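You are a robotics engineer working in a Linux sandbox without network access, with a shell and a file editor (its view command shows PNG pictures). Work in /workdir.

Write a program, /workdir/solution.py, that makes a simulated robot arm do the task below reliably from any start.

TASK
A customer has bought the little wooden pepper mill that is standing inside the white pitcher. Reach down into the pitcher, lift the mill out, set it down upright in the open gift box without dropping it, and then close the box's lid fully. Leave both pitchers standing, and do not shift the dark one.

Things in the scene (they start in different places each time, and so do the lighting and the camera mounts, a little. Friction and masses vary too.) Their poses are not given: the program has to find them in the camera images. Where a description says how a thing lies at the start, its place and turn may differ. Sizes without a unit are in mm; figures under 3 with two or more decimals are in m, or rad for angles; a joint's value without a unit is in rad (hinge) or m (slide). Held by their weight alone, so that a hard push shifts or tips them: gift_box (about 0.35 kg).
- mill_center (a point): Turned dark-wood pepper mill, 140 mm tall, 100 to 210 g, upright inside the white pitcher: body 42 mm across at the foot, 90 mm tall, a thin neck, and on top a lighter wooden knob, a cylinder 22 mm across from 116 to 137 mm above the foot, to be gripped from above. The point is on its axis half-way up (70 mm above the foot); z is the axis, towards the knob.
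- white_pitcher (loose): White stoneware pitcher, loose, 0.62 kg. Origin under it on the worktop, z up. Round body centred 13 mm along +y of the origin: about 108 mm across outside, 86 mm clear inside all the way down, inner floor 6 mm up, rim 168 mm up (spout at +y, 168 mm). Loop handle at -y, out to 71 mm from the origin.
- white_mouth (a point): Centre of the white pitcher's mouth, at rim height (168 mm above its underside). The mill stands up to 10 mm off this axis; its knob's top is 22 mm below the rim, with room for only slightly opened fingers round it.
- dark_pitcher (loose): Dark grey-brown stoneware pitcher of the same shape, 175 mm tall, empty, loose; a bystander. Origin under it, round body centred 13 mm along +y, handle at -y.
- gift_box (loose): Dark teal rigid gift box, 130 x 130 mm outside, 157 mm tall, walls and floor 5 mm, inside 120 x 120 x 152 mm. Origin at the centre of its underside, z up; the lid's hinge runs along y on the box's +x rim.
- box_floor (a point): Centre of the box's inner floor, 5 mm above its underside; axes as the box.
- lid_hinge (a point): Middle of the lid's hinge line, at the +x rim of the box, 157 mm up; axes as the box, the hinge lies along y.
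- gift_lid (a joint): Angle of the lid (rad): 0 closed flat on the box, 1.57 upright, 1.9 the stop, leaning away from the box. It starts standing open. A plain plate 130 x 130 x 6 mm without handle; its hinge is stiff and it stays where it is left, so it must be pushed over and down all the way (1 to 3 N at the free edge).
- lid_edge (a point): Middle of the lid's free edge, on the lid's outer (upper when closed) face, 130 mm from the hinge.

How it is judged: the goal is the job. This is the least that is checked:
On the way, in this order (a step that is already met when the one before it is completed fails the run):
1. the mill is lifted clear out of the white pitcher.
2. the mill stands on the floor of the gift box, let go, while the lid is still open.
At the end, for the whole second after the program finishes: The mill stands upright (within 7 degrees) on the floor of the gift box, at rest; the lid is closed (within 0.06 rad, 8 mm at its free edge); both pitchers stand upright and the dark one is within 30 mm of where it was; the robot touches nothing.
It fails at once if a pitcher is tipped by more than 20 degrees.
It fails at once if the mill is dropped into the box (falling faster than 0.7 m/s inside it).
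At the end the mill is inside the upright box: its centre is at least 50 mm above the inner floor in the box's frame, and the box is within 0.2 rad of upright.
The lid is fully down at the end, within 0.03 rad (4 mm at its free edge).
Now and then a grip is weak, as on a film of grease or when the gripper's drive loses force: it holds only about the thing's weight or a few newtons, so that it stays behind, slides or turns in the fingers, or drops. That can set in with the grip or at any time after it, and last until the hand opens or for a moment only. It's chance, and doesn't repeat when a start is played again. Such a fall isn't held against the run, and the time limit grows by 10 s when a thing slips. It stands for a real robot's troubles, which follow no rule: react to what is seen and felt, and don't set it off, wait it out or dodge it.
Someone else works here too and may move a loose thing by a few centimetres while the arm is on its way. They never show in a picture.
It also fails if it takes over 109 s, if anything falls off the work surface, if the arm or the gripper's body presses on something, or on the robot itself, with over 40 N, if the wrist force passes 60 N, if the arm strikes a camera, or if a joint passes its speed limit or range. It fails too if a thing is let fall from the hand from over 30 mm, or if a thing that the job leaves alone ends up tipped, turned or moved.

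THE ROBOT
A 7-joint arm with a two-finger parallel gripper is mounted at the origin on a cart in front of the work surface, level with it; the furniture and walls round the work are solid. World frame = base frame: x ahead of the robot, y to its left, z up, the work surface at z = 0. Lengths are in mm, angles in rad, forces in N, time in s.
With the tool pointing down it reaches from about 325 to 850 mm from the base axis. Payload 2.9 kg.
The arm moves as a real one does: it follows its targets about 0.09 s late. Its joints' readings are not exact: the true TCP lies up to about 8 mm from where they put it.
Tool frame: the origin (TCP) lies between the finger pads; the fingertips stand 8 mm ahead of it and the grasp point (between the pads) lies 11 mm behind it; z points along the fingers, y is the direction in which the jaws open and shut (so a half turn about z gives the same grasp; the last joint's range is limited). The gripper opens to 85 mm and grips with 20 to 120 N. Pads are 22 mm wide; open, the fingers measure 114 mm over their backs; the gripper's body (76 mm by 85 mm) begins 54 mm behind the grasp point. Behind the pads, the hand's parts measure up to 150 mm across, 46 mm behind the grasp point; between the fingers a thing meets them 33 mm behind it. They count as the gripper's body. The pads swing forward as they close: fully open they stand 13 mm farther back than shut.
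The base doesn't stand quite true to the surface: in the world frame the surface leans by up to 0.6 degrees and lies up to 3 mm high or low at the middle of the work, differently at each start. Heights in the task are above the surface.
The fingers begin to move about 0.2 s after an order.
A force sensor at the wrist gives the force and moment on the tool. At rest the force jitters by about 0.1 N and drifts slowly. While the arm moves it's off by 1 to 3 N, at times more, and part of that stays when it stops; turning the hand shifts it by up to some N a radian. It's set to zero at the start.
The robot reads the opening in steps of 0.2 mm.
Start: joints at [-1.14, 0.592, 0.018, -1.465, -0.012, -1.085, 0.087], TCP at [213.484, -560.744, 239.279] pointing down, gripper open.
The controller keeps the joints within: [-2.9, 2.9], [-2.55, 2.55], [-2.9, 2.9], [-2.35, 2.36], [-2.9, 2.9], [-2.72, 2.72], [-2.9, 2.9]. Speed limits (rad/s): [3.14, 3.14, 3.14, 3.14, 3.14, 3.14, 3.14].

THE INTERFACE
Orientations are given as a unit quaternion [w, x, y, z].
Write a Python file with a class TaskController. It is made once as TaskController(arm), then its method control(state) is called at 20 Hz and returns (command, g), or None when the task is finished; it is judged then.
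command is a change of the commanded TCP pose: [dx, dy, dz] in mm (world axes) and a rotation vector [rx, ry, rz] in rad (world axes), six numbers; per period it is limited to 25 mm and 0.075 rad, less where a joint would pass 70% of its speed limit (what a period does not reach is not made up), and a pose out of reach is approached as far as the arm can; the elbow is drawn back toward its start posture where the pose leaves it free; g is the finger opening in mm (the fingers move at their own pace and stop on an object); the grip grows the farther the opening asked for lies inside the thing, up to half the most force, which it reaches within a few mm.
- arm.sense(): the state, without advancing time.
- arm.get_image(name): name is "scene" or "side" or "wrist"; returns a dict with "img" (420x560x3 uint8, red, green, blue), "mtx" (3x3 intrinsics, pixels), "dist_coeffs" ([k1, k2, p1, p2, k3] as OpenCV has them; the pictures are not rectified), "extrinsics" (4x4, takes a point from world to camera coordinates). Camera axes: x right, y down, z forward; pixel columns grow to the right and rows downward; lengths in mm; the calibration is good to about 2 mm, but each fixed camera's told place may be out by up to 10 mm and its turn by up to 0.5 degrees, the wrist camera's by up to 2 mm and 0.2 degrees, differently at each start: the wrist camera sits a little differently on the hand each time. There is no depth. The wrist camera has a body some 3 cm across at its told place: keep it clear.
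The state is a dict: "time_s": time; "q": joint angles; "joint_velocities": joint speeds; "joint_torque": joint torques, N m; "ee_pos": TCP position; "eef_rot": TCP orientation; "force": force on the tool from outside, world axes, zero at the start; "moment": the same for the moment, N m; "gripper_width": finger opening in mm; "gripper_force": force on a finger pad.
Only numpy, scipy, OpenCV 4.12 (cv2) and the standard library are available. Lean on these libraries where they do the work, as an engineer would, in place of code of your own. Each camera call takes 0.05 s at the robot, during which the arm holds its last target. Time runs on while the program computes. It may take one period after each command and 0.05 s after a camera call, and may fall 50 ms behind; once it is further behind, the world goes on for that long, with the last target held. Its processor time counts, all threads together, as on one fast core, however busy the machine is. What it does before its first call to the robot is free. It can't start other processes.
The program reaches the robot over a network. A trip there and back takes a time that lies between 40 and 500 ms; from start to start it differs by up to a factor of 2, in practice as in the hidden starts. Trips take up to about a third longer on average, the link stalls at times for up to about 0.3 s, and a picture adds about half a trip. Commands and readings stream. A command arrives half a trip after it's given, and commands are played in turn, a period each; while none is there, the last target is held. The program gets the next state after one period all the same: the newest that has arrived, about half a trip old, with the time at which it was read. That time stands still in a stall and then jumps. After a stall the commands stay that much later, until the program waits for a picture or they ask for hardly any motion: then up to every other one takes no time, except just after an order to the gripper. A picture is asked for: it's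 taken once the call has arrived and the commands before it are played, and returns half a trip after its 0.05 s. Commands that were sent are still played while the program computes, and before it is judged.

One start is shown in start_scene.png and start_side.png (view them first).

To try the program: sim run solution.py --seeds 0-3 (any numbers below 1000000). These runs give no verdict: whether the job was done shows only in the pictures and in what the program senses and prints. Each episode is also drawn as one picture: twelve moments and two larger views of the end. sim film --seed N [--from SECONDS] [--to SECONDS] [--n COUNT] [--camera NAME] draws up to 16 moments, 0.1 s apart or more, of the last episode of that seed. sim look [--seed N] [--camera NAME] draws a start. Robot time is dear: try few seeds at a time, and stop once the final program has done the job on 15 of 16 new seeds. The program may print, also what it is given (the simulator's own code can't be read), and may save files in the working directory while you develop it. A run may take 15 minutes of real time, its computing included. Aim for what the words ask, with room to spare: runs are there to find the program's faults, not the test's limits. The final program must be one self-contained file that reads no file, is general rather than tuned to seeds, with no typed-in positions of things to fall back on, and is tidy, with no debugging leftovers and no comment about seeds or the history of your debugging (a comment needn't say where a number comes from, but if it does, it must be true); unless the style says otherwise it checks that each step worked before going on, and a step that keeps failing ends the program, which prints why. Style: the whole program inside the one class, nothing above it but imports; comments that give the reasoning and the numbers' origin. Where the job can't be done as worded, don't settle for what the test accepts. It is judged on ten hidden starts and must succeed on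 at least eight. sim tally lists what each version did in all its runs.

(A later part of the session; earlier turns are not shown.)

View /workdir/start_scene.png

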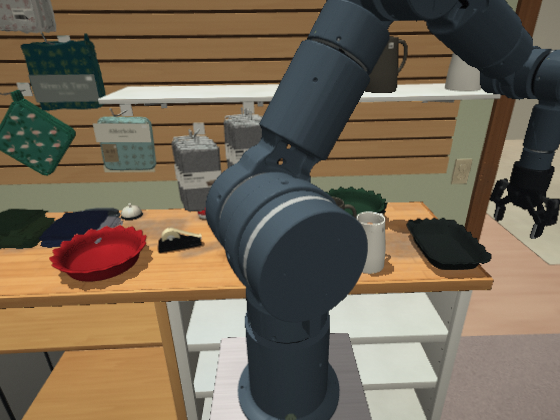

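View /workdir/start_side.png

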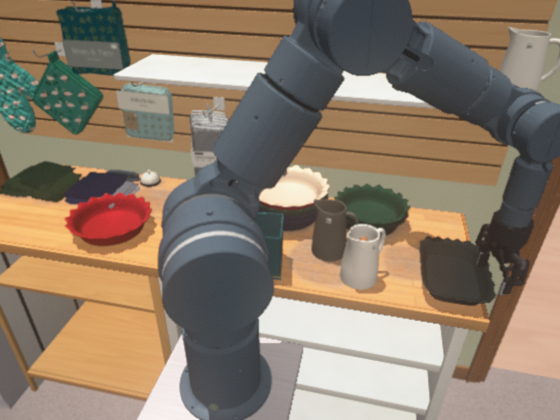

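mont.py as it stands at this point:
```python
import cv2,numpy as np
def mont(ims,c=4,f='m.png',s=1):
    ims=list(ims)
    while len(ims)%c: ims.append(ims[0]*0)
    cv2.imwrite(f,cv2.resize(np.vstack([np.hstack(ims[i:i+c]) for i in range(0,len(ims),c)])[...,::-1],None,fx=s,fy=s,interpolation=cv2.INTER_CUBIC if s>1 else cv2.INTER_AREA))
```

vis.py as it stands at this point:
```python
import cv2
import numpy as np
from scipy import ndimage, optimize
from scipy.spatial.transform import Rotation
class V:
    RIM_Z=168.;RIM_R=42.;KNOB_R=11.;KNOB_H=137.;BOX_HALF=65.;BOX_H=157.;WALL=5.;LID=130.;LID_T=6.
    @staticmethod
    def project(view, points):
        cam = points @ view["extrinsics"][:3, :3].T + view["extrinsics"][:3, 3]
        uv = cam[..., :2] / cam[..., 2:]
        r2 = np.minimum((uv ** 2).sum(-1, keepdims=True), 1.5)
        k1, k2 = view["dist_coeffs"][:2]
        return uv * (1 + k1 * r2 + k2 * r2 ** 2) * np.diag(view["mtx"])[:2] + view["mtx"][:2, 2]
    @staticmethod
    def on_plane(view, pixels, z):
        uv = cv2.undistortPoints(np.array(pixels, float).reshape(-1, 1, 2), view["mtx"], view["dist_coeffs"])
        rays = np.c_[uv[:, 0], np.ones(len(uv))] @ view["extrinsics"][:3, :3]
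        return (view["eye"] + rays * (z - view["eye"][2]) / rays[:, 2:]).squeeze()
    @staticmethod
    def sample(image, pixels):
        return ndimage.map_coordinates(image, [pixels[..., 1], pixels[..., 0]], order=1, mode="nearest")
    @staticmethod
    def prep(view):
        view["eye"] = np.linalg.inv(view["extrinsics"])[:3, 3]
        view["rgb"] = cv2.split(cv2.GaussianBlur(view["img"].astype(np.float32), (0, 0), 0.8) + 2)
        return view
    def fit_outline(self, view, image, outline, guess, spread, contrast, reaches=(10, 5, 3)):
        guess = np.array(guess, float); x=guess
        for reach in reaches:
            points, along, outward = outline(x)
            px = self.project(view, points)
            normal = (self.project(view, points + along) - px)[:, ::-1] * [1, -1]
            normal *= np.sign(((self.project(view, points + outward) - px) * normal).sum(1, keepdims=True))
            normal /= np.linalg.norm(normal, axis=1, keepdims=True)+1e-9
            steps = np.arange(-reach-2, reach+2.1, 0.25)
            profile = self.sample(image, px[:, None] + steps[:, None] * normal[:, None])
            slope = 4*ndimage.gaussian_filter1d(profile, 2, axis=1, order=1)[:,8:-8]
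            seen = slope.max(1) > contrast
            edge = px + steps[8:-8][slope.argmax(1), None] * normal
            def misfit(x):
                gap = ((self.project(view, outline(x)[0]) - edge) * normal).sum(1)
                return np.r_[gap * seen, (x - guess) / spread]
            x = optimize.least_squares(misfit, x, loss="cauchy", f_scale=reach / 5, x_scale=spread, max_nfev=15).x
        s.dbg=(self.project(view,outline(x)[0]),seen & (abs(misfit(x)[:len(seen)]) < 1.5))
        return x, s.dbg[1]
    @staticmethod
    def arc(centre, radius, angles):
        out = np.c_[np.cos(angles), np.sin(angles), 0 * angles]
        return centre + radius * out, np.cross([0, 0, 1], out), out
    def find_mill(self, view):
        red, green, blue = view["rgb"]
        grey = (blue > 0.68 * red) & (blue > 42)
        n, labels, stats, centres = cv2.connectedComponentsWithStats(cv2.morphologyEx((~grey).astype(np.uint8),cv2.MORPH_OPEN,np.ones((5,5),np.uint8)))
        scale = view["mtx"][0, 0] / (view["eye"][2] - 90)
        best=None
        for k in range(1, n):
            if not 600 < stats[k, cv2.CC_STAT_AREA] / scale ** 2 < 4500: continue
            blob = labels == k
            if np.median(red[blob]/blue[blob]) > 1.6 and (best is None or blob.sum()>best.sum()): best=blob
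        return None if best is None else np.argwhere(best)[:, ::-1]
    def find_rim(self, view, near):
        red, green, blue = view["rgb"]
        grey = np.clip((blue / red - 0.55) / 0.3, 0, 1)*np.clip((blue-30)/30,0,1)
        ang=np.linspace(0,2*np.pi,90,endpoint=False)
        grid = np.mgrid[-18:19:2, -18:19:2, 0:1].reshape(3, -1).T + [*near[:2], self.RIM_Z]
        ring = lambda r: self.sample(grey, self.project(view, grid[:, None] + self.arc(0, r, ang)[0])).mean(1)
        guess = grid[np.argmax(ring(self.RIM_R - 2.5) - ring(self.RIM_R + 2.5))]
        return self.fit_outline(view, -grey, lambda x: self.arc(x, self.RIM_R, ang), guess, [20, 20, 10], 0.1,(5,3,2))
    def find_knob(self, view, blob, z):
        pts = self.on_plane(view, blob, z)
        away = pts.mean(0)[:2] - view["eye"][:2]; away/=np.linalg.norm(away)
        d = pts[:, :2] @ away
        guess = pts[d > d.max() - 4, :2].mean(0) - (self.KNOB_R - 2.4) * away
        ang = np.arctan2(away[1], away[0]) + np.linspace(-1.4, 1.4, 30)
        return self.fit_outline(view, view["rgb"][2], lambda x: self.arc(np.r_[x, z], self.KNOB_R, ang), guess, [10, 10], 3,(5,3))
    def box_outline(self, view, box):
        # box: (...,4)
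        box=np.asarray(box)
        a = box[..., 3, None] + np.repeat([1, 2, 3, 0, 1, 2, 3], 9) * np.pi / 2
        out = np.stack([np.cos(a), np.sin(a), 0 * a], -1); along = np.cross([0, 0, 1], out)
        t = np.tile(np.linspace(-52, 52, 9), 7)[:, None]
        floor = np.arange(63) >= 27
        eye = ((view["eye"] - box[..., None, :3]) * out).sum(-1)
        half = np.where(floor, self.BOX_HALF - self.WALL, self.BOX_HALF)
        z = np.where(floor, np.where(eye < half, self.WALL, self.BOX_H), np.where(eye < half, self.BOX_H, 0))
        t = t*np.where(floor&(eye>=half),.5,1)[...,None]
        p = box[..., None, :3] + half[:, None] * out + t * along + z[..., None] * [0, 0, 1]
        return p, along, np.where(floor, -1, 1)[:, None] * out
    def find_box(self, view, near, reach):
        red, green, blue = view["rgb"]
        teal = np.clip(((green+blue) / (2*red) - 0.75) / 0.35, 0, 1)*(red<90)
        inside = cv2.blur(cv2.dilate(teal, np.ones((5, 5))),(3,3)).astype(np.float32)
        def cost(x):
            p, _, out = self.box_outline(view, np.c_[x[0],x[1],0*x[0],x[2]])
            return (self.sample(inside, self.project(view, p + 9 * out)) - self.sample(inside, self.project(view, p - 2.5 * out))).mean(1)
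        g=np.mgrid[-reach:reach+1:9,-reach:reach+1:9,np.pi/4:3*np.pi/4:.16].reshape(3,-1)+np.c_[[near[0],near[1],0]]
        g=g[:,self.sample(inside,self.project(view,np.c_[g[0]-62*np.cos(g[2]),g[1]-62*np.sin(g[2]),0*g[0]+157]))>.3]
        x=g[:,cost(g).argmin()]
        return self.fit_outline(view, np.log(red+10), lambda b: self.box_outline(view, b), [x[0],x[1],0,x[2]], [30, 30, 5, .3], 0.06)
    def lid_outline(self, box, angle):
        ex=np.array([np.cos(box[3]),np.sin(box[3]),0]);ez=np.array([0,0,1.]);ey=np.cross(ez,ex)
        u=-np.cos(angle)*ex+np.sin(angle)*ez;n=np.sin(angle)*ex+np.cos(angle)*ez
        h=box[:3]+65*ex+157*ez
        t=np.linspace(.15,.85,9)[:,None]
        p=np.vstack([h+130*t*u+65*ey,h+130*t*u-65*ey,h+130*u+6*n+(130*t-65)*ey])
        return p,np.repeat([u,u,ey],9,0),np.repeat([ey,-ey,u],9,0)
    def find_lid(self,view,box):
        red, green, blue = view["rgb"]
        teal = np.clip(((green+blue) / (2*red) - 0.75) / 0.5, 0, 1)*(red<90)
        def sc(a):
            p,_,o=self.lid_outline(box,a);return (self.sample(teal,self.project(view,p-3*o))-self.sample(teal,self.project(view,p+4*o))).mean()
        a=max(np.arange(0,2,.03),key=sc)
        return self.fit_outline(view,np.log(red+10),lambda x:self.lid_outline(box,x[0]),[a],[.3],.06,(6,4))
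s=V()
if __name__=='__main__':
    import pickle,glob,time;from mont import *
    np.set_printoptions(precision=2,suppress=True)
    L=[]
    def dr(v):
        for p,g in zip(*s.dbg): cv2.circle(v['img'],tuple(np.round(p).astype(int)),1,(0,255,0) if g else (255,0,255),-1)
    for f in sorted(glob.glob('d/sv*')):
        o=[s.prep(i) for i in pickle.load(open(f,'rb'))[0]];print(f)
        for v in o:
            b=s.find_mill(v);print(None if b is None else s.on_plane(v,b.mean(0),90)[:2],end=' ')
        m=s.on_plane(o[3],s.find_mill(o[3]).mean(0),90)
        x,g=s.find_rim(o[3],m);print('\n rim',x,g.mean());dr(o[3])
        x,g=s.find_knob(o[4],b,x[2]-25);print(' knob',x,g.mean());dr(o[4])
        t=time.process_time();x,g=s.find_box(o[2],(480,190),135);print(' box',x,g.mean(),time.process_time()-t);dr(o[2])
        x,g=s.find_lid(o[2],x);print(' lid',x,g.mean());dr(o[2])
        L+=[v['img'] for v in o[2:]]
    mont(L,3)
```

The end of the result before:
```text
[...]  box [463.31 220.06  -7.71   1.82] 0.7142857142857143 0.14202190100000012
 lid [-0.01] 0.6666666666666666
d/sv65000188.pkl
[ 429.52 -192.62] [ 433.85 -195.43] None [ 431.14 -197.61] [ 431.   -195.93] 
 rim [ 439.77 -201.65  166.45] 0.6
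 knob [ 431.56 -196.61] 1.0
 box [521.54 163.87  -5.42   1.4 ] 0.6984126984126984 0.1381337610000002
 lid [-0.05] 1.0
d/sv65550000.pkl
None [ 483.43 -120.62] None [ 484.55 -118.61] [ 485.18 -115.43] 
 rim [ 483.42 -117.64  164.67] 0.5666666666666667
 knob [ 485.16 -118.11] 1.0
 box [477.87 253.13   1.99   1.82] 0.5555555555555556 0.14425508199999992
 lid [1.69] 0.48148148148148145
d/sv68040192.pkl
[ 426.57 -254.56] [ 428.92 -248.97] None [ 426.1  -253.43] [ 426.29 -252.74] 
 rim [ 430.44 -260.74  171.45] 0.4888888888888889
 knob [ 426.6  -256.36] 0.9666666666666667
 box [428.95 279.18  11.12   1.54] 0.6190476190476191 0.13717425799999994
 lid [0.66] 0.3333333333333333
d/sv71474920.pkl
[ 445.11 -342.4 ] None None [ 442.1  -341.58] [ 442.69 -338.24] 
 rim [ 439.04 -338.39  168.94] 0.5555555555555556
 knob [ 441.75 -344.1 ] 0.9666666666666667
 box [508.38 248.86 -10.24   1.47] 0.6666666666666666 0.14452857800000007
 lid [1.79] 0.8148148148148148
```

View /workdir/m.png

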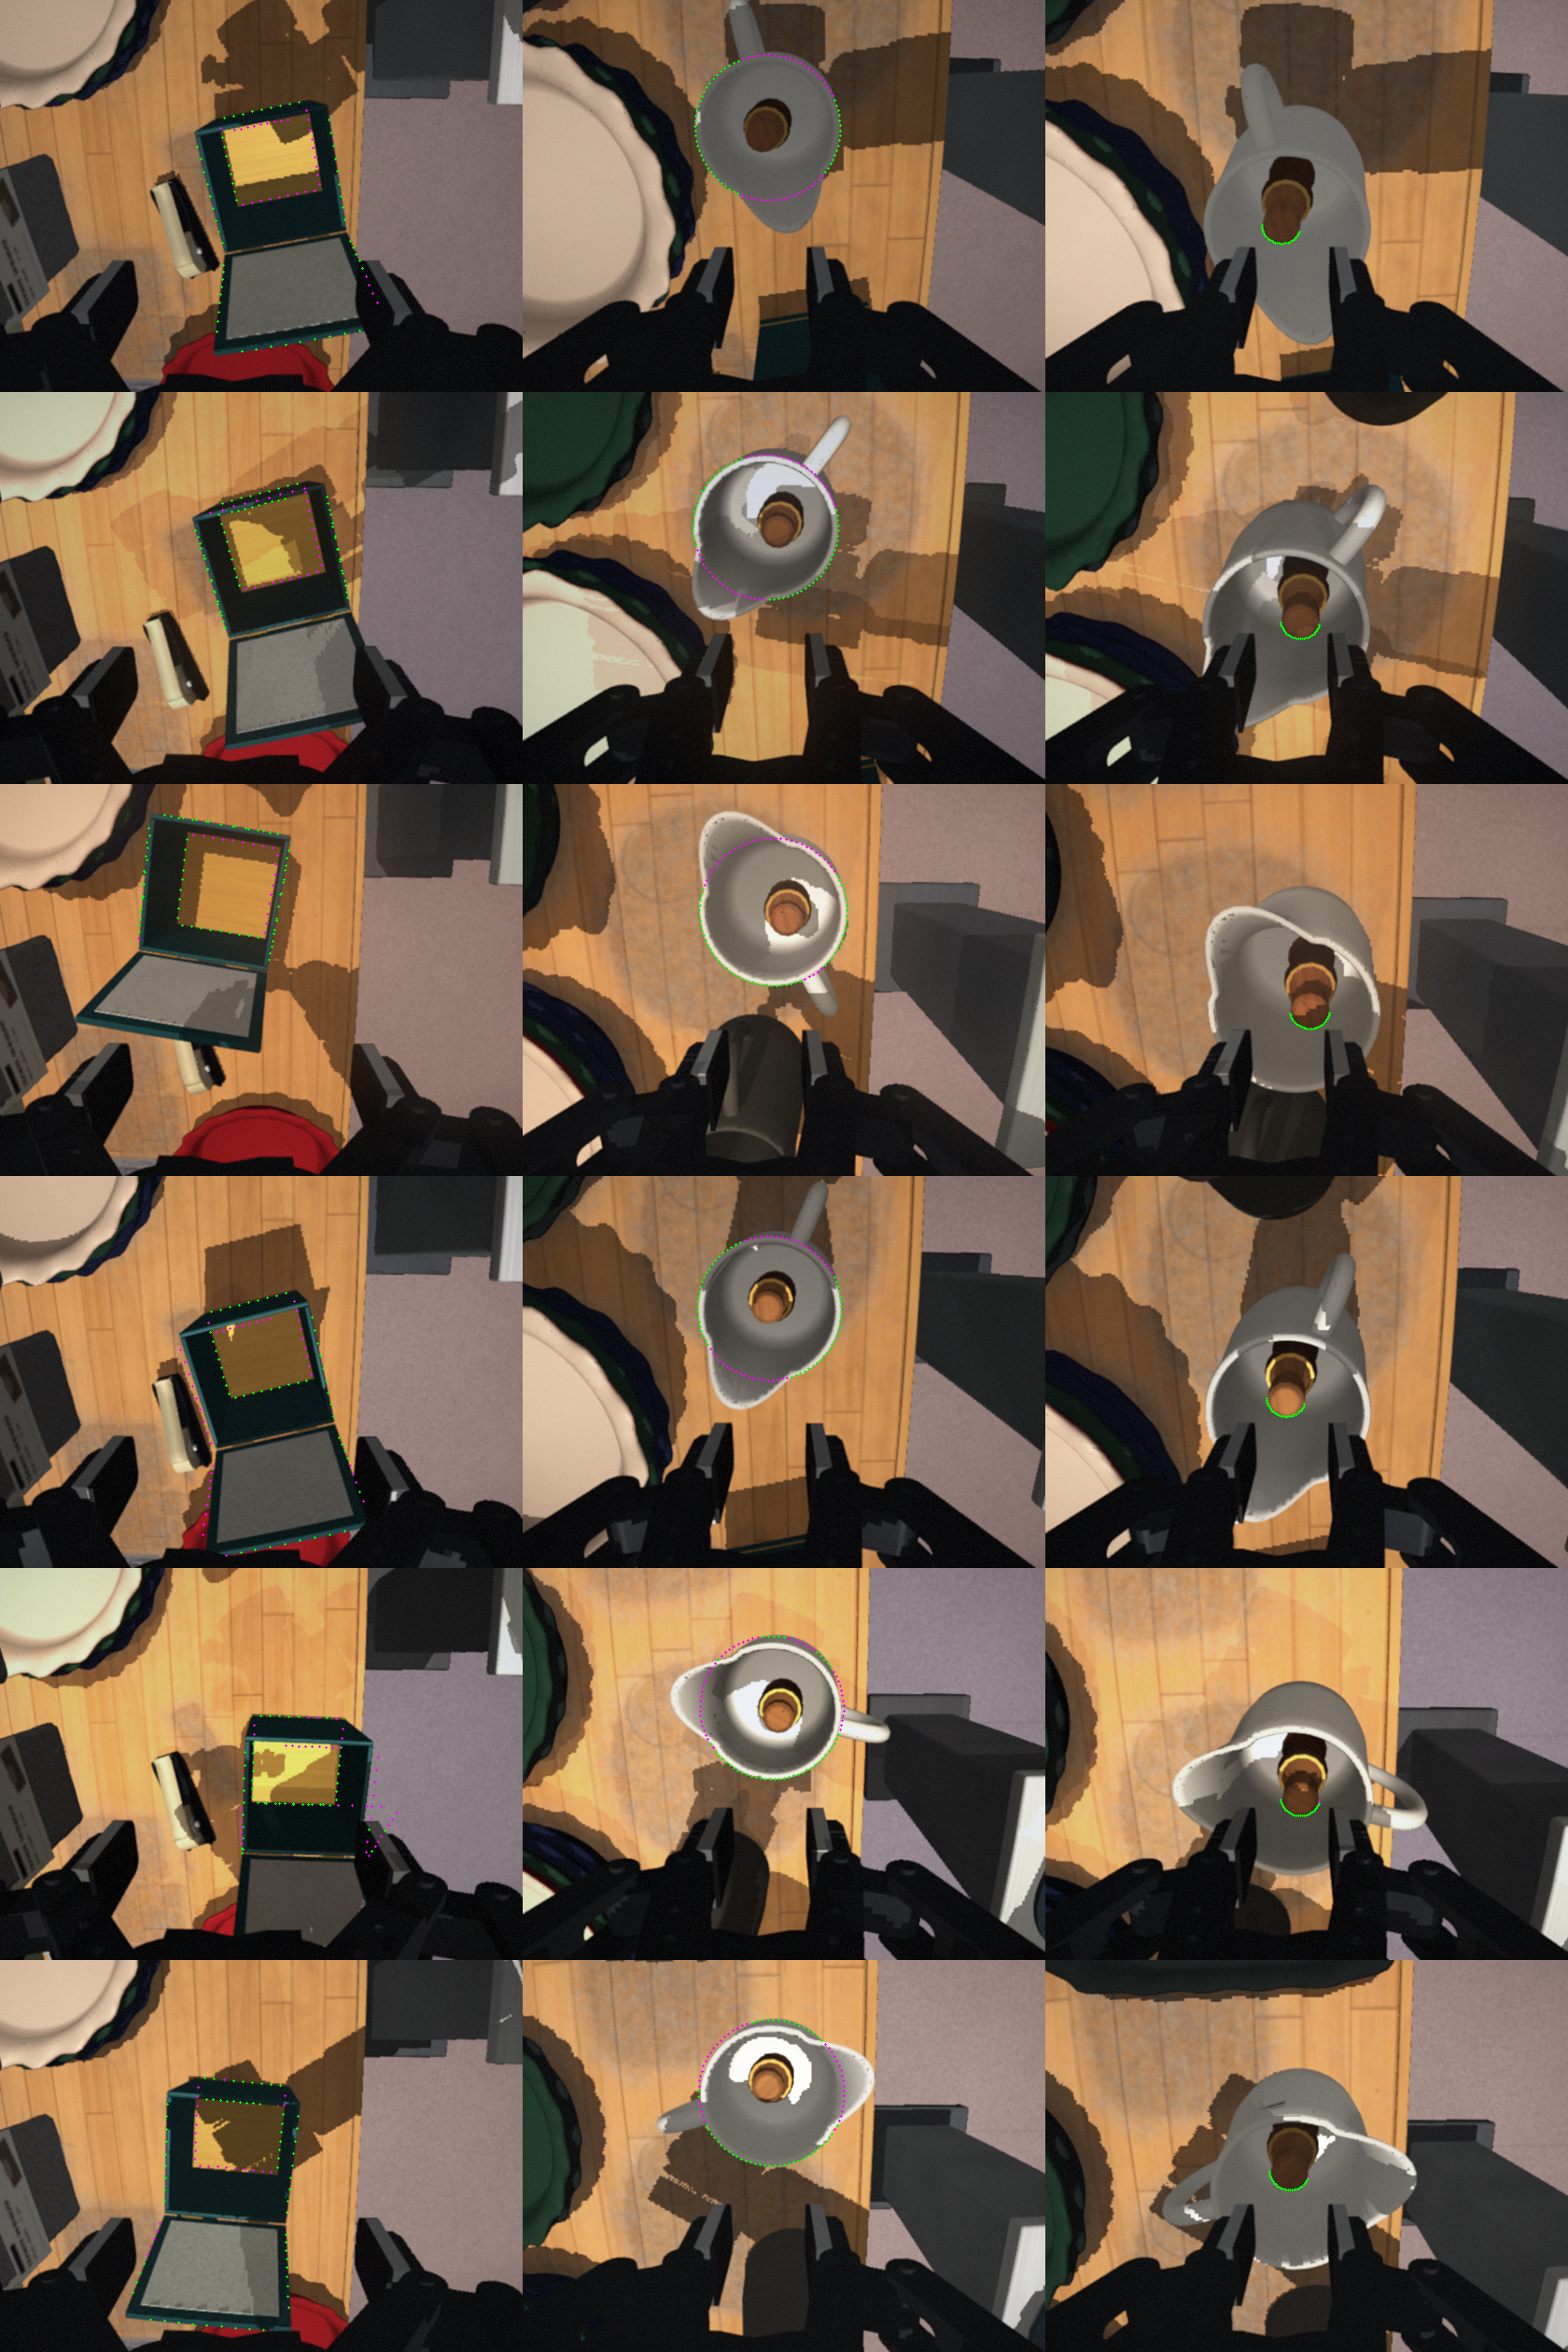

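```bash
cd /workdir; cat > solution.py <<'E'
import cv2
import numpy as np
from scipy import ndimage, optimize
from scipy.spatial.transform import Rotation


class TaskController:
    """Moves the pepper mill from the white pitcher into the gift box and shuts the lid."""

    class Failed(Exception):
        """A step kept failing; the message says which."""

    RIM_Z, PITCHER_FLOOR = 168.0, 6.0
    KNOB_R, KNOB_TOP = 11.0, 137.0
    BOX_HALF, BOX_H, WALL, LID_T = 65.0, 157.0, 5.0, 6.0
    TIP, PAD_HALF = 8.0, 11.0
    DT = 0.05
    RIM_R = 42.0
    LINER_HALF = 58.0
    GRIP_H = 130.0
    NARROW = 30.0
    TRAVEL_Z = 380.0
    CARRY_Z = 330.0
    SURVEY_YAW = -np.pi / 2
    UP = np.array([0.0, 0.0, 1.0])

    def __init__(self, arm):
        cv2.setNumThreads(1)
        self.arm = arm
        self.state = arm.sense()
        self.adopt_pose()
        self.opening = 85.0
        self.eye_in_tool = np.zeros(3)
        self.steps = self.job()

    def control(self, state):
        self.state = state
        return next(self.steps, None)

    # ---------------------------------------------------------------- the job

    def job(self):
        try:
            mill, box = yield from self.survey()
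            for _ in range(4):
                mill = yield from self.pick(mill)
                if self.holding():
                    break
            box = yield from self.place(box)
            yield from self.close_lid(box)
        except self.Failed as why:
            print("Stopped:", why)

    def survey(self):
        yield from self.move([300, -480, self.TRAVEL_Z], self.SURVEY_YAW, 300)
        sightings = []
        for y in (-290, -110):
            yield from self.move([480, y, self.TRAVEL_Z])
            view = yield from self.look()
            blob = self.find_mill(view)
            if blob is not None:
                spot = self.on_plane(view, blob.mean(0), 90)
                sightings.append((np.linalg.norm(spot - view["eye"]), spot))
        if not sightings:
            raise self.Failed("no mill")
        yield from self.move([480, 230, self.TRAVEL_Z])
        view = yield from self.look()
        box, fit = self.find_box(view, (480, 210), 135)
        box, angle = yield from self.inspect_box(box)
        return min(sightings, key=lambda s: s[0])[1], box

    def inspect_box(self, box):
        self.opening = 85.0
        yield from self.move_eye(box[:3] - 30 * self.heading(box[3]), self.TRAVEL_Z, box[3] - np.pi)
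        view = yield from self.look()
        box, fit = self.find_box(view, box, 63)
        angle, fit = self.find_lid(view, box)
        return box, angle[0]

    def pick(self, mill):
        self.opening = self.NARROW
        if self.pos[2] > 340:
            yield from self.move_eye(mill, 330, self.SURVEY_YAW)
        for _ in range(4):
            yield from self.move_eye(mill, 270, self.yaw)
            view = yield from self.look()
            blob = self.find_mill(view)
            mill = self.on_plane(view, blob.mean(0), 80)
            rim, fit = self.find_rim(view, mill)
            if np.linalg.norm((mill - view["eye"])[:2]) > 15:
                continue
            foot = rim[2] - self.RIM_Z + self.PITCHER_FLOOR
            yaws = np.radians(np.arange(-150, 21, 5))
            offset = mill - rim
            yaw = yaws[np.argmin(abs(offset[0] * np.sin(yaws) - offset[1] * np.cos(yaws)) + 2 * abs(yaws - self.SURVEY_YAW))]
            yield from self.move([*mill[:2], rim[2] + 22], yaw)
            view = yield from self.look()
            blob = self.find_mill(view)
            if blob is None:
                continue
            knob, fit = self.find_knob(view, blob, foot + self.KNOB_TOP)
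            if fit.mean() < 0.6 or np.linalg.norm(knob - mill[:2]) > 8:
                continue
            target = np.r_[knob, self.pos[2]] - self.jaw_offset(view)
            yield from self.move(target)
            yield from self.move([*target[:2], foot + self.GRIP_H + 12], speed=40)
            yield from self.feel_down(foot + self.GRIP_H, 3)
            yield from self.look()
            yield from self.grip(0)
            yield from self.look()
            yield from self.move(self.pos + 15 * self.UP, speed=30)
            yield from self.look()
            if self.holding():
                yield from self.move([*rim[:2], self.pos[2] + 15], speed=40)
                yield from self.move([*rim[:2], self.CARRY_Z], speed=120)
            else:
                yield from self.move([*self.pos[:2], 200], speed=100)
            return mill
        raise self.Failed("pick")

    def place(self, box):
        yield from self.move([*(box[:3] - 10 * self.heading(box[3]))[:2], self.CARRY_Z], box[3] - np.pi)
        view = yield from self.look()
        seen, fit = self.find_box(view, box, 63)
        if np.linalg.norm(seen[:2] - box[:2]) > 6:
            box = np.r_[seen[:2], box[2], seen[3]]
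        z = box[2] + self.WALL + self.GRIP_H
        yield from self.move([*box[:2], self.CARRY_Z - 15], box[3] - np.pi)
        yield from self.move([*box[:2], z + 9], speed=110)
        yield from self.feel_down(z - 10, 2.5)
        yield from self.look()
        yield from self.grip(40)
        yield from self.move([*self.pos[:2], 200], speed=80)
        yield from self.look()
        yield from self.move([*self.pos[:2], self.CARRY_Z])
        return box

    def close_lid(self, box):
        box, angle = yield from self.inspect_box(box)
        self.opening = 0.0
        back = self.heading(box[3])
        hinge = box[:3] + self.BOX_HALF * back + self.BOX_H * self.UP
        def pusher(a):
            along, outward = self.lid_axes(box, a)
            return hinge + 110 * along + self.LID_T * outward + self.PAD_HALF * back + self.TIP * self.UP
        behind = pusher(np.pi / 2) + 55 * back
        yield from self.move([*behind[:2], 320], box[3] - np.pi)
        yield from self.move(behind, speed=80)
        yield from self.move(pusher(np.pi / 2), speed=30)
        yield from self.follow(lambda s: pusher(np.pi / 2 + s * (0.08 - np.pi / 2)), 5)
        yield from self.feel_down(pusher(0)[2] - 8, 5)
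        yield from self.move(self.pos + 60 * self.UP, speed=80)
        yield from self.inspect_box(box)

    # ---------------------------------------------------------------- motion

    @staticmethod
    def heading(yaw):
        return np.stack([np.cos(yaw), np.sin(yaw), np.zeros_like(yaw)], -1)

    def adopt_pose(self):
        self.pos = np.array(self.state["ee_pos"], float)
        self.rot = Rotation.from_quat(self.state["eef_rot"], scalar_first=True)
        self.yaw = np.arctan2(*self.rot.apply([1, 0, 0])[1::-1])

    def holding(self):
        return self.state["gripper_width"] > 15

    def step(self, pos, turn=(0, 0, 0)):
        change, self.pos = pos - self.pos, pos
        self.rot = Rotation.from_rotvec(turn) * self.rot
        self.yaw += turn[2]
        return np.r_[change, turn], self.opening

    def wait(self, seconds):
        for _ in range(round(seconds / self.DT)):
            yield self.step(self.pos)

    def follow(self, path, seconds, turn=np.zeros(3)):
        t = np.linspace(0, 1, int(seconds / self.DT) + 2)
        s = t ** 3 * (10 - 15 * t + 6 * t ** 2)
        for before, now in zip(s, s[1:]):
            yield self.step(path(now), turn * (now - before))

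    def move(self, goal, yaw=None, speed=200):
        start, goal = self.pos, np.array(goal, float)
        down = Rotation.from_euler("xz", [np.pi, self.yaw if yaw is None else yaw])
        turn = (down * self.rot.inv()).as_rotvec()
        length = np.linalg.norm(goal - start)
        seconds = max(length / speed, np.sqrt(length / 170), np.linalg.norm(turn) / 0.7, 0.2)
        yield from self.follow(lambda s: start + s * (goal - start), seconds, turn)

    def move_eye(self, spot, z, yaw):
        offset = Rotation.from_euler("xz", [np.pi, yaw]).apply(self.eye_in_tool)
        yield from self.move([*(spot - offset)[:2], z], yaw)

    def grip(self, opening):
        self.opening = opening
        yield from self.wait(1.0)

    def feel_down(self, lowest, threshold):
        yield from self.wait(0.7)
        forces = []
        for _ in range(4):
            yield self.step(self.pos)
            forces.append(self.state["force"][2])
        free = np.mean(forces)
        while self.pos[2] > lowest:
            if self.state["force"][2] - free > threshold:
                yield self.step(np.r_[self.pos[:2], self.state["ee_pos"][2]])
                return True
            lead = self.state["ee_pos"][2] - self.pos[2]
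            yield self.step(self.pos - (0.2 if lead < 2.5 else 0.03) * self.UP)
        return False

    def look(self):
        yield from self.wait(0.35)
        view = self.arm.get_image("wrist")
        self.state = self.arm.sense()
        self.adopt_pose()
        view["eye"] = np.linalg.inv(view["extrinsics"])[:3, 3]
        view["rgb"] = cv2.split(cv2.GaussianBlur(view["img"].astype(np.float32), (0, 0), 0.8) + 2)
        self.eye_in_tool = self.rot.inv().apply(view["eye"] - self.pos)
        return view

    # ---------------------------------------------------------------- vision

    def jaw_offset(self, view):
        side = np.repeat([1.0, -1.0], 8)[:, None] * self.rot.apply([0, 1, 0])
        along = np.tile(self.rot.apply([1, 0, 0]), (16, 1))
        tips = (self.pos - self.TIP * self.UP + side * self.state["gripper_width"] / 2
                + along * np.tile(np.linspace(-7, 9, 8), 2)[:, None])
        x, fit = self.fit_outline(view, view["rgb"][0], lambda x: (tips + x[0] * side[0] + x[1] * side, along, -side), [0, 0], [3, 3], 4)
        return x[0] * side[0] * (fit.mean() > 0.7)

    def lid_axes(self, box, angle):
        back = self.heading(box[3])
        return np.sin(angle) * self.UP - np.cos(angle) * back, np.sin(angle) * back + np.cos(angle) * self.UP

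E
python3 - <<'E'
v=open('vis.py').read()
v=v[v.index('    @staticmethod'):v.index('s=V()')]
v=v.replace("""        s.dbg=(self.project(view,outline(x)[0]),seen & (abs(misfit(x)[:len(seen)]) < 1.5))
        return x, s.dbg[1]""","        return x, seen & (abs(misfit(x)[:len(seen)]) < 1.5)")
v=v.replace("np.log(red+10), lambda b","np.minimum(red,90), lambda b").replace(".3], 0.06)",".3], 3)").replace("np.log(red+10),lambda x","np.minimum(red,90),lambda x").replace("[.3],.06","[.3],3").replace("np.arange(0,2,.03)","np.arange(1.2,2,.03)")
v=v.replace("        t = t*np","        half = np.where(floor & (eye < half), self.LINER_HALF, half)\n        t = t*np").replace("half[:, None]","half[..., None]")
open('solution.py','a').write(v)
E
cat > hook.py <<'E'

import pickle,inspect,traceback
Base=TaskController
class TaskController(Base):
    def __init__(s,arm):
        np.set_printoptions(precision=2,suppress=True,linewidth=160)
        s._v=[];s._l=[];super().__init__(arm)
    def control(s,st):
        try: r=super().control(st)
        except Exception: print(traceback.format_exc()); r=None
        g=s.steps;n=[]
        while g is not None and hasattr(g,'gi_code'): n.append(g.gi_code.co_name); g=g.gi_yieldfrom
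        s._l.append((st,s.pos.copy(),s.opening,'/'.join(dict.fromkeys(n[1:]))))
        if s._v and (r is None or len(s._l)%4==0):
            if not hasattr(s,'_f'): s._f='d/r%d.pkl'%s._v[0]['img'].sum(); print('FILE',s._f); s._a=s._b=0
            with open(s._f,'ab' if s._b else 'wb') as f: pickle.dump(([{k:x for k,x in v.items() if k!='rgb'} for v in s._v[s._a:]],s._l[s._b:]),f)
            s._a=len(s._v);s._b=len(s._l)
        return r
    def look(s,*a,**k):
        v=yield from super().look(*a,**k); v['st']=s.state; v['fits']=[]; s._v.append(v); return v
    def fit_outline(s,view,image,outline,*a,**k):
        x,g=super().fit_outline(view,image,outline,*a,**k)
        print('%.1f v%d'%(s.state['time_s'],len(s._v)-1),inspect.currentframe().f_back.f_code.co_name,x,'%.2f'%g.mean());view['fits'].append((s.project(view,outline(x)[0]),g));return x,g
    def feel_down(s,*a,**k):
        r=yield from super().feel_down(*a,**k);print('%.1f feel'%s.state['time_s'],'%.1f'%a[0],r,s.pos,s.state['force']);return r
E
cat > go.sh <<'E'
cat solution.py hook.py $2 > dbg.py; sim run dbg.py --seeds $1 > out.txt; cat out.txt; cat out.txt >> all.txt
awk '/^seed [0-9]+:/{s=$2;sub(":","",s)} /FILE/{system("mv "$2" d/s"s".pkl")}' out.txt
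E
cat > an.py <<'E'
import pickle,sys;from mont import *
np.set_printoptions(precision=1,suppress=True,linewidth=200)
def load(n):
    V=[];L=[];f=open(f'd/s{n}.pkl','rb')
    while 1:
        try: v,l=pickle.load(f)
        except Exception: break
        V+=v;L+=l
    for v in V: v['rgb']=cv2.split(cv2.GaussianBlur(v["img"].astype(np.float32), (0, 0), 0.8) + 2)
    return V,L
def draw(v,k=''):
    i=v['img'].copy()
    for P,G in v['fits']:
        for p,g in zip(P,G): cv2.circle(i,tuple(np.round(p).astype(int)),1,(0,255,0) if g else (255,0,255),-1)
    cv2.putText(i,'%s %.1f'%(k,v['st']['time_s']),(5,25),0,.8,(255,255,0),2);return i
if __name__=='__main__':
    V,L=load(sys.argv[1])
    if len(sys.argv)==2: mont([draw(v,k) for k,v in enumerate(V)],4,s=.85)
    else:
        for st,p,g,n in L[::int(sys.argv[4])]:
            if float(sys.argv[2])<=st['time_s']<=float(sys.argv[3]): print('%.2f'%st['time_s'],st['ee_pos'],'%.1f'%p[2],st['force'],'g%.0f w%.1f f%.1f'%(g,st['gripper_width'],st['gripper_force']),n)
E
sh go.sh 1; python3 an.py 1
```

View /workdir/m.png

```text
seed 1: stopped at 47.06 s: the arm or the gripper's body pressed on something with over 40 N (gripper body/arm wrist3 on wall_shelf_1_c0) (47.06 s, 0.2 s of it while the program computed)
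  peaks (forces smoothed over 0.04 s; joint_speed as a share of its limit): {'wrist_N': 42.47, 'joint_speed': 0.52}
  printed:
    FILE d/r65866122.pkl
    7.6 v2 find_box [541.33 286.97   7.4    1.41] 0.57
    9.4 v3 find_box [ 517.16  298.89 -104.48    1.41] 0.32
    9.4 v3 find_lid [1.25] 0.04
    13.2 v4 find_rim [ 440.24 -201.29  167.03] 0.76
    15.5 v5 find_knob [ 431.39 -196.42] 1.00
    15.5 v5 jaw_offset [1.11 0.07] 0.75
    20.9 feel 135.0 False [ 431.94 -195.46  134.97] [ 0.37  0.02 -0.03]
    30.1 v9 find_box [533.41 237.66   0.13   1.05] 0.19
    38.9 feel 20.5 False [533.41 237.66  20.52] [-0.52  0.12  3.44]
    46.3 v12 find_box [571.81 306.69 -14.5    1.05] 0.49
    46.3 v12 find_lid [1.63] 0.63
seed 1 drawn, picture: /workdir/pics/film_12_1.png
1 run
```

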